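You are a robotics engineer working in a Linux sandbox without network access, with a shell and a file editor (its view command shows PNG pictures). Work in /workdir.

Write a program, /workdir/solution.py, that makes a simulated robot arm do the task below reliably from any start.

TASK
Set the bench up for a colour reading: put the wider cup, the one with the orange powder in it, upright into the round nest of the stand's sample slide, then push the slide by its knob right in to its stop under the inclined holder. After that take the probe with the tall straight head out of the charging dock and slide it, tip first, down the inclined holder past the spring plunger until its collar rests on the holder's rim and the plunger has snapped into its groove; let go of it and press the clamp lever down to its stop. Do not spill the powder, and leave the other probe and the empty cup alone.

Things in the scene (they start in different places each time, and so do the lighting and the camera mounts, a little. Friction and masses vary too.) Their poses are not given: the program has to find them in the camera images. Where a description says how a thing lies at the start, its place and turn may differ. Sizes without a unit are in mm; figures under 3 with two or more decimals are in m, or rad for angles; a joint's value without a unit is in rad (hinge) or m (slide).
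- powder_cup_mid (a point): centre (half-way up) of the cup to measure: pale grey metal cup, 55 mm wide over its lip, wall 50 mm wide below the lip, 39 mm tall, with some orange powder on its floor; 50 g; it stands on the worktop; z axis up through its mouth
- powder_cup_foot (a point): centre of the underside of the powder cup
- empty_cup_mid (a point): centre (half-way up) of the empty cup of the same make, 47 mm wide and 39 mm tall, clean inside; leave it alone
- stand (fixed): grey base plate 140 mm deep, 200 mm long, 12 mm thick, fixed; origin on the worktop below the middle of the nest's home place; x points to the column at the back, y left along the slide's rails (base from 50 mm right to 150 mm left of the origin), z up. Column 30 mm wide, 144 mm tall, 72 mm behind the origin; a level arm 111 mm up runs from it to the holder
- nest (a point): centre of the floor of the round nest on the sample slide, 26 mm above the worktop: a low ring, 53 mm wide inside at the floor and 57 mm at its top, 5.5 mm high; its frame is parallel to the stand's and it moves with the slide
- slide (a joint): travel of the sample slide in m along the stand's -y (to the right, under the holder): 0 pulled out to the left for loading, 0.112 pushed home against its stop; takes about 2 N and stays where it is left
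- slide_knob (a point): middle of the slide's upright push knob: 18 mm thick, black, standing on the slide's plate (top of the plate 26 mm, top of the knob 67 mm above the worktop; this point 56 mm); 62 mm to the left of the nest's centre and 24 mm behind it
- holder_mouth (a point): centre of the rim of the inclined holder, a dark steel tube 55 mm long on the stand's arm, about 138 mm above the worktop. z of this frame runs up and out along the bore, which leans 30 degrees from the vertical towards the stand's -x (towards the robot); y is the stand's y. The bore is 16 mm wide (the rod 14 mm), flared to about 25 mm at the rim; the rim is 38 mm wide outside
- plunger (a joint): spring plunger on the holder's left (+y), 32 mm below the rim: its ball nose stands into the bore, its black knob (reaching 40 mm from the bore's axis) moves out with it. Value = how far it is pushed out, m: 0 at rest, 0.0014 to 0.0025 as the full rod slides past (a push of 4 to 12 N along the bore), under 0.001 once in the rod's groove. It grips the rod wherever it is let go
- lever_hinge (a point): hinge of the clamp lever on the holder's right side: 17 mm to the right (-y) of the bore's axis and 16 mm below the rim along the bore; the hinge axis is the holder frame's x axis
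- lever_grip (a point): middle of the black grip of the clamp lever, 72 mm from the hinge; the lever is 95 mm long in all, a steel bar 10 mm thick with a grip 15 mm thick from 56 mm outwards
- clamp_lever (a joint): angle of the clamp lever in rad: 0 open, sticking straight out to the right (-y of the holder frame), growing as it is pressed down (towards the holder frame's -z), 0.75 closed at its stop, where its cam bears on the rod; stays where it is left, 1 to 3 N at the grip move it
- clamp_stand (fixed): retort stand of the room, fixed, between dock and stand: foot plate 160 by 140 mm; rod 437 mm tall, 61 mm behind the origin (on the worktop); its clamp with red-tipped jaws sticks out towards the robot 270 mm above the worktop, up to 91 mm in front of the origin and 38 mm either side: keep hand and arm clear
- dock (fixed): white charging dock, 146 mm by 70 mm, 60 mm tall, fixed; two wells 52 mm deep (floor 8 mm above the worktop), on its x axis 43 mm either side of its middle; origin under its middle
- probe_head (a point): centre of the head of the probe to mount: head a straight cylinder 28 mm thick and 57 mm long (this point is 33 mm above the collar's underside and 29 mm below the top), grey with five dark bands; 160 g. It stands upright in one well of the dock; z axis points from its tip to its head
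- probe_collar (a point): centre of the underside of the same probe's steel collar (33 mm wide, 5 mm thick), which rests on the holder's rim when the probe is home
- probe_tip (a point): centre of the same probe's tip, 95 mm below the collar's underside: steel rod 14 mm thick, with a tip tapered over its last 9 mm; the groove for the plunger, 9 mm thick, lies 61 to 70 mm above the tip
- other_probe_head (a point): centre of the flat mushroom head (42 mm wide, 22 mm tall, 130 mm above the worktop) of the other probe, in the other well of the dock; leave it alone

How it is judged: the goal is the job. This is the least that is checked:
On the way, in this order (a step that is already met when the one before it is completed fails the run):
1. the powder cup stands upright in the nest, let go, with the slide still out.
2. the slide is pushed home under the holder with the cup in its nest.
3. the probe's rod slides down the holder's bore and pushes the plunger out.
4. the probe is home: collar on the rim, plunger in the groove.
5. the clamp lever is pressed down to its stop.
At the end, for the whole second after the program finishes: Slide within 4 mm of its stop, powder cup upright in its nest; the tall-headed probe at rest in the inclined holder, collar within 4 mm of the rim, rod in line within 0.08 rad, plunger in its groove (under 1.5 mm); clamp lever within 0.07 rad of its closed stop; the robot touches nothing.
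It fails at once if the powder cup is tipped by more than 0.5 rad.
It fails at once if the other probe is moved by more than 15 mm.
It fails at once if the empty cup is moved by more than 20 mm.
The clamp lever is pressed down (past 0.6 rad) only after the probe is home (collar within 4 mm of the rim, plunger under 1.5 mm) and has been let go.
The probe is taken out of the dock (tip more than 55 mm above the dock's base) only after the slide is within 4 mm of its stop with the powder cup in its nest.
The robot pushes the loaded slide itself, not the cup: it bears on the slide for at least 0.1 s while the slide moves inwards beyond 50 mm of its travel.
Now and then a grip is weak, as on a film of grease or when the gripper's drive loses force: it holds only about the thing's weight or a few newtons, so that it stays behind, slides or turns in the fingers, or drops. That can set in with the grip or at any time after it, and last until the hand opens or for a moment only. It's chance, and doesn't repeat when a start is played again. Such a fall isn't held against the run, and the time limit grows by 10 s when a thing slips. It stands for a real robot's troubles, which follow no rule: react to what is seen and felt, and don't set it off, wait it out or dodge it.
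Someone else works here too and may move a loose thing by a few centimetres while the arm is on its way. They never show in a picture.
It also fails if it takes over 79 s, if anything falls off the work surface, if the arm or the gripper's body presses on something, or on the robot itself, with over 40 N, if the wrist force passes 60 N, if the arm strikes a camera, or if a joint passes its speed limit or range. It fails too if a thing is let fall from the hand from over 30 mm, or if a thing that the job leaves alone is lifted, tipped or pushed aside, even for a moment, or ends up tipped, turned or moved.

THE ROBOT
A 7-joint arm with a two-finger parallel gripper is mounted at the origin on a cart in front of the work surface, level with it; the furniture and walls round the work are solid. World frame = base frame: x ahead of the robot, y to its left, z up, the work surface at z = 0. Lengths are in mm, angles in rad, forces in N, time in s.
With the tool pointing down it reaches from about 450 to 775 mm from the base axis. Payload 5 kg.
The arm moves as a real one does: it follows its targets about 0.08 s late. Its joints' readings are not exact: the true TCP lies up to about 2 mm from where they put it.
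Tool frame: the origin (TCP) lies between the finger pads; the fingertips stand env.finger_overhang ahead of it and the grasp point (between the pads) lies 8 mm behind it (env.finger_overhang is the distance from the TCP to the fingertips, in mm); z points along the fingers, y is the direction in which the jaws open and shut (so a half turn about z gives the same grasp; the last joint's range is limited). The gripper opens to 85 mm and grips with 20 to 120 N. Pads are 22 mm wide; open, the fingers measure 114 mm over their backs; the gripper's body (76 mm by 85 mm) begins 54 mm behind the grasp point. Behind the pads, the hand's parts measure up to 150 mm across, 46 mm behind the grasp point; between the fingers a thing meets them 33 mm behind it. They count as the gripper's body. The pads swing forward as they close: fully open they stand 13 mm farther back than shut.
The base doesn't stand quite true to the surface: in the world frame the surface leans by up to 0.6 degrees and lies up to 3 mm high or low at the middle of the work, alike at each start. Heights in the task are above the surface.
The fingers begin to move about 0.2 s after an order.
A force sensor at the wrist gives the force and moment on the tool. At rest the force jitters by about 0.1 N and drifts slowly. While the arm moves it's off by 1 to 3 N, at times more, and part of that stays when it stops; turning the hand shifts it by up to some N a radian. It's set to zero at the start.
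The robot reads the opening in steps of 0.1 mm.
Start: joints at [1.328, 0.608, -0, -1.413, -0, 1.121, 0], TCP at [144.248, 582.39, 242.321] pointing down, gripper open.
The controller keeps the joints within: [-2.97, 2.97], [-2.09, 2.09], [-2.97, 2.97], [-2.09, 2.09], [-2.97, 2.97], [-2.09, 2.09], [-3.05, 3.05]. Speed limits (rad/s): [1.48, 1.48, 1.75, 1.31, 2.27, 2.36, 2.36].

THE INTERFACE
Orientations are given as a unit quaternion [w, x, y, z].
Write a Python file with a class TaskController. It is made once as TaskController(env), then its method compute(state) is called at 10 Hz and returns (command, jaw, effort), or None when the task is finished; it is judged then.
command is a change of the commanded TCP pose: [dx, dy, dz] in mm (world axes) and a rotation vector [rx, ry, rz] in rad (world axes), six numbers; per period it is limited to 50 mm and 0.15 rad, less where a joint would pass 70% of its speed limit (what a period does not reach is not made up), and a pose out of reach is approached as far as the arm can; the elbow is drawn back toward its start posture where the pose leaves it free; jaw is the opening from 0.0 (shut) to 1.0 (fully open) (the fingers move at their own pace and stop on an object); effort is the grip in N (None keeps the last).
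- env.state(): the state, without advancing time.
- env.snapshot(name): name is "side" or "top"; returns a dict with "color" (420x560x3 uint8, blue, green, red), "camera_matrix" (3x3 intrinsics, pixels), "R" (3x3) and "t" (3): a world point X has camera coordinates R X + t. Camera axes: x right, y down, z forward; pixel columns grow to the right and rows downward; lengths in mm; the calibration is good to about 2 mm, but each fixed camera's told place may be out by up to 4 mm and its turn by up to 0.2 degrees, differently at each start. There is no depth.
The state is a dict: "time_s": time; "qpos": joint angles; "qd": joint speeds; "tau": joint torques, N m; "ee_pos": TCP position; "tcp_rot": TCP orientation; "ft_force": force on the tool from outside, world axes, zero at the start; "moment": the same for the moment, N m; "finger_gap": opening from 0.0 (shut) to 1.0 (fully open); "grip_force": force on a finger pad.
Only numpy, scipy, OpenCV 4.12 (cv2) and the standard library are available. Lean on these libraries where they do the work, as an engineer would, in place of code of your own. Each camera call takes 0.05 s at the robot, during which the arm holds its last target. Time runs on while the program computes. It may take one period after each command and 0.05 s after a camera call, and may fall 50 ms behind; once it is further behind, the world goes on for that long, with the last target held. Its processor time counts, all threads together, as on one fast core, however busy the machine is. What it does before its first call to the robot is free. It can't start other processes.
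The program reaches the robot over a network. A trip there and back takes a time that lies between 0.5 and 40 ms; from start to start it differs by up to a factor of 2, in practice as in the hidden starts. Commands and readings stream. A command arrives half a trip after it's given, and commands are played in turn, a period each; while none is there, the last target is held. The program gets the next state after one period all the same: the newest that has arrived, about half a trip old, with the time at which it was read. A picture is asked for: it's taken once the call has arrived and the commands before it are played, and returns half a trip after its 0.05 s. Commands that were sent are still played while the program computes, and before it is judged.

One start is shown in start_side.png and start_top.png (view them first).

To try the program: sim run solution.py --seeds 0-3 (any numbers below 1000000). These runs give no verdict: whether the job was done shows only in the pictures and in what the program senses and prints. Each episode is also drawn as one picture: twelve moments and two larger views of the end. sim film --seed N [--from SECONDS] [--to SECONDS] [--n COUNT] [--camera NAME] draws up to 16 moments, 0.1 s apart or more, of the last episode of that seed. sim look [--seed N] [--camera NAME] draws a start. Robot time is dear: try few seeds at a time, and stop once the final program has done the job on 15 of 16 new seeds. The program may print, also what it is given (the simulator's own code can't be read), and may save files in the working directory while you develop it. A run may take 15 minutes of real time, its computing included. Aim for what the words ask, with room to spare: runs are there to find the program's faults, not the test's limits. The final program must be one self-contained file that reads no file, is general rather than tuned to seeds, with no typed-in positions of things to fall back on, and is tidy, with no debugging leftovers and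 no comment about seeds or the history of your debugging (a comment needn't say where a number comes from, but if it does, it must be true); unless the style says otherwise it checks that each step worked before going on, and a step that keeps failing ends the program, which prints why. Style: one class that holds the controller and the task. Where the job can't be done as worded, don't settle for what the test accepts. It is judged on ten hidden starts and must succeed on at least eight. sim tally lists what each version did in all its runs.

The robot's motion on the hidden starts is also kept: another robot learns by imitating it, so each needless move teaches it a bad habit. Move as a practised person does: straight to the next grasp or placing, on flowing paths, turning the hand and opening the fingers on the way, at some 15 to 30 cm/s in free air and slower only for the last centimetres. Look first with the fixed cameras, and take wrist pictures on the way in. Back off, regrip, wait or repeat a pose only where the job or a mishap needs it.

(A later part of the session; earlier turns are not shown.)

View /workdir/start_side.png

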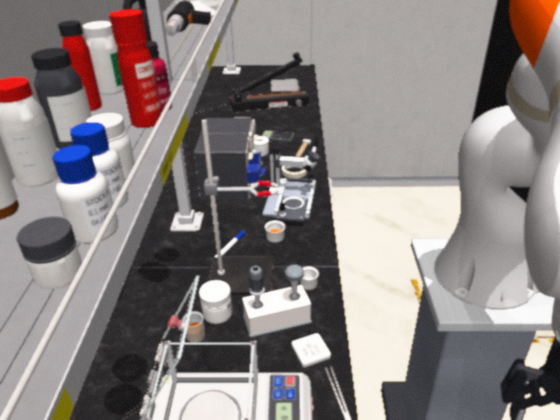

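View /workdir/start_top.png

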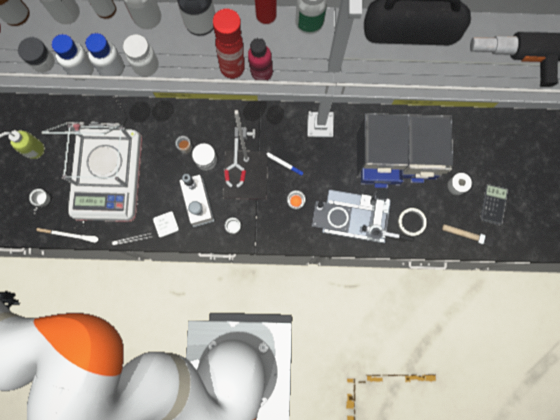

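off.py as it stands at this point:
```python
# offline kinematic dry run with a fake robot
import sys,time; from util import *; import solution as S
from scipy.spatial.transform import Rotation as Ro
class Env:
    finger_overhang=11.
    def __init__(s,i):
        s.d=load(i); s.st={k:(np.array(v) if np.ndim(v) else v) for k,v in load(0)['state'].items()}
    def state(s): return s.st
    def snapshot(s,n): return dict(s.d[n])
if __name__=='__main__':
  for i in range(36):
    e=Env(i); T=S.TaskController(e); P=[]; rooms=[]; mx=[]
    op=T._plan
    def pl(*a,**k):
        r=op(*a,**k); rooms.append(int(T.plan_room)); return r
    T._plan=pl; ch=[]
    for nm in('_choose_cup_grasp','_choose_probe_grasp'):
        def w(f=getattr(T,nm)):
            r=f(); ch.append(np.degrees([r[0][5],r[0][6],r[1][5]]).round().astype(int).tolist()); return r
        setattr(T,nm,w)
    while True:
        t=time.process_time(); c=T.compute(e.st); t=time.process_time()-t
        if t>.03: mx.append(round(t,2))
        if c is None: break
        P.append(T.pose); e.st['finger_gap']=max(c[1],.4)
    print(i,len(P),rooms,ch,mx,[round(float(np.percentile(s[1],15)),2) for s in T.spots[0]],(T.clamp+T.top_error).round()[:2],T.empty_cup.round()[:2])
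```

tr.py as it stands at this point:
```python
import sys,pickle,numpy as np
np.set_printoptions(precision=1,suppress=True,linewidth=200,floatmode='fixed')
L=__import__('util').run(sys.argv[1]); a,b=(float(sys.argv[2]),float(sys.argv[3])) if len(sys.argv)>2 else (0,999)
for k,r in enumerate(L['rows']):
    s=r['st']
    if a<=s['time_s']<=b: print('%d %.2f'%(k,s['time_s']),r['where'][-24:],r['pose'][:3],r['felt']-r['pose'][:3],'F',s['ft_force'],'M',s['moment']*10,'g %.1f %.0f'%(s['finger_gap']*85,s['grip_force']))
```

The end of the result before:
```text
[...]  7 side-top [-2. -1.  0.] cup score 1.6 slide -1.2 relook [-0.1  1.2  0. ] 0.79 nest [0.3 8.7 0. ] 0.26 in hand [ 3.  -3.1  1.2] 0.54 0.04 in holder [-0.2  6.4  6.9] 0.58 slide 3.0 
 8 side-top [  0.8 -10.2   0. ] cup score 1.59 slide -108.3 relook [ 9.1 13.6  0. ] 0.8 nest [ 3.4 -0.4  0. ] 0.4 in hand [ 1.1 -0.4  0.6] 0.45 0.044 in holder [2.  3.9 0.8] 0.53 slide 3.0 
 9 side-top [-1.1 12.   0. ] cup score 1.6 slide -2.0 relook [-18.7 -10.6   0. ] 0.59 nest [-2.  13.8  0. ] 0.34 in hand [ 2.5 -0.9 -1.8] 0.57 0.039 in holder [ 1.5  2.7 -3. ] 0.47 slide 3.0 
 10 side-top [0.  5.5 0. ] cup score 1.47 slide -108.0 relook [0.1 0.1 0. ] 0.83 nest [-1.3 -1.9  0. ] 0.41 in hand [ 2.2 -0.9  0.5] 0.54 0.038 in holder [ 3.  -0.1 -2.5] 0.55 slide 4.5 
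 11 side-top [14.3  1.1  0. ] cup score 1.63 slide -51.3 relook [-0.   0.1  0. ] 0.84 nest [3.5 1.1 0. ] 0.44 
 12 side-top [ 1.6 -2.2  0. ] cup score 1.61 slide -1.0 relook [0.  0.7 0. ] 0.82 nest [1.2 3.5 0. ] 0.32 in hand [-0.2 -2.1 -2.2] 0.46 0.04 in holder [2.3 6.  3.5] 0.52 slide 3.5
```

```bash
cd /workdir; cat > t8.py <<'E'
from off import *
import io,contextlib
np.set_printoptions(precision=1,suppress=True,linewidth=200)
class E2(Env):
    def __init__(s,L): Env.__init__(s,0); s.L=L; s.d={'top':L['pics'][0],'side':L['pics'][1]}
def setup(sd):
    L=run(sd); e=E2(L); T=S.TaskController(e)
    with contextlib.redirect_stdout(io.StringIO()): T._survey()
    return L,e,T
if __name__=='__main__':
  A=[];B=[]
  for sd in (1,2,3,4,5,6,7,8,9,10,12):
    L,e,T=setup(sd); e.d['side']=L['pics'][3]; p=T._look('side'); ex=T._on_slide([0,0,42])
    u,v=T._project(p,ex+[0,0,20]); im=cv2.resize(cv2.getRectSubPix(p['color'],(42,56),(u,v)),None,fx=4,fy=4,interpolation=cv2.INTER_CUBIC)
    for P in np.vstack([T._circle(25,0,0,180,15),T._circle(27.5,39,180,360,15)]):
        q=(T._project(p,ex+P)-[u,v])*4+[83.5,111.5]; cv2.circle(im,tuple(q.round().astype(int)),1,(0,255,0),-1)
    A.append(im)
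    o=T._orange(p); X=ex+T._grid(np.arange(-30,30.1),np.arange(-30,30.1),[30]); p['o']=o; w=np.clip(T._sample(p,X,'o')-.1,0,1)
    print(sd,'powder',ex-w@X/w.sum(),w.sum().round(),'pose-ex',L['pics'][3]['pose'][:2]-ex[:2])
    e.d['side']=L['pics'][5]; p=T._look('side'); m,H=T._holder()
    U,V=np.meshgrid(np.arange(-42,42.,.5),np.arange(100,-30,-.5))
    uv=T._project(p,m+U[...,None]*H[:,0]+V[...,None]*H[:,2]).astype('f4')
    a,b=[cv2.remap(q['color'],uv,None,cv2.INTER_CUBIC) for q in(p,L['pics'][1])]
    d=np.clip(128+3*(a.astype(int)-b),0,255).astype('u1')
    for im in(a,d): im[200,::4]=(0,255,0); im[76,::4]=(0,255,0); im[::4,84]=(0,255,0)
    B.append(np.vstack([b,a,d]))
  cv2.imwrite('pics/a.png',np.vstack([np.hstack(A),np.hstack(B)]))
E
python t8.py; python tr.py 5 14.1 15 | cut -c1-140
```

View /workdir/pics/a.png

```text
1 powder [  2.8 -11.1 -30. ] 76.0 pose-ex [-0.2  4.9]
2 powder [ -3.1 -12.5 -30. ] 32.0 pose-ex [0.1 6.7]
3 powder [  2.1 -11.9 -30. ] 55.0 pose-ex [-0.1  5.2]
4 powder [  3.4 -13.2 -30. ] 49.0 pose-ex [0.1 5.8]
5 powder [  1.2 -13.7 -30. ] 67.0 pose-ex [-0.   5.5]
6 powder [  0.8 -12.5 -30. ] 46.0 pose-ex [-0.  6.]
7 powder [ -1.2 -12.8 -30. ] 15.0 pose-ex [0.1 5.5]
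8 powder [  3.3 -11.3 -30. ] 21.0 pose-ex [-0.1  4.6]
9 powder [ -6.1 -21.9 -30. ] 66.0 pose-ex [-0.1  6.7]
10 powder [  1.6 -12.7 -30. ] 57.0 pose-ex [0.1 6.1]
12 powder [ -0.4 -11.7 -30. ] 57.0 pose-ex [0.1 5.4]
137 14.13 mount_probe/grip/hold [621.9 223.7 143.0] [-0.0 -0.0 -0.0] F [-1.4 -1.0 -0.3] M [ 0.8  2.2 -0.7] g 52.0 0
138 14.23 mount_probe/grip/hold [621.9 223.7 143.0] [0.0 0.0 0.0] F [-0.9 -0.9 -0.2] M [ 0.8  2.0 -0.6] g 40.0 0
139 14.33 mount_probe/travel [621.9 223.7 146.5] [ 0.9  0.6 -3.0] F [8.7 6.4 1.9] M [ 18.5 -21.2   2.4] g 27.7 24
140 14.43 mount_probe/travel [621.9 223.7 156.8] [  0.7   0.7 -12.7] F [ 8.8  6.5 -9.0] M [ 21.6 -21.2   2.5] g 27.6 24
141 14.53 mount_probe/travel [621.9 223.7 173.0] [  0.5   0.6 -24.2] F [ 5.5  5.2 -5.8] M [ 18.3 -16.9   1.7] g 27.6 26
142 14.63 mount_probe/travel [621.9 223.7 189.9] [  0.3   0.5 -30.0] F [ 3.9  2.8 -4.1] M [ 13.6 -11.4   1.0] g 27.6 25
143 14.73 mount_probe/travel [621.5 223.2 204.9] [  0.7   0.8 -29.2] F [ 2.1  2.5 -2.6] M [ 9.6 -6.5  0.5] g 27.6 24
144 14.83 mount_probe/travel [615.5 216.5 216.7] [  6.4   7.2 -24.6] F [-0.8 -1.5 -1.4] M [ 1.3  2.0 -0.6] g 27.3 24
145 14.93 mount_probe/travel [604.2 203.7 228.3] [ 15.9  17.9 -21.9] F [-0.3  0.0 -1.8] M [ 2.1  1.9 -0.6] g 27.3 24
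```

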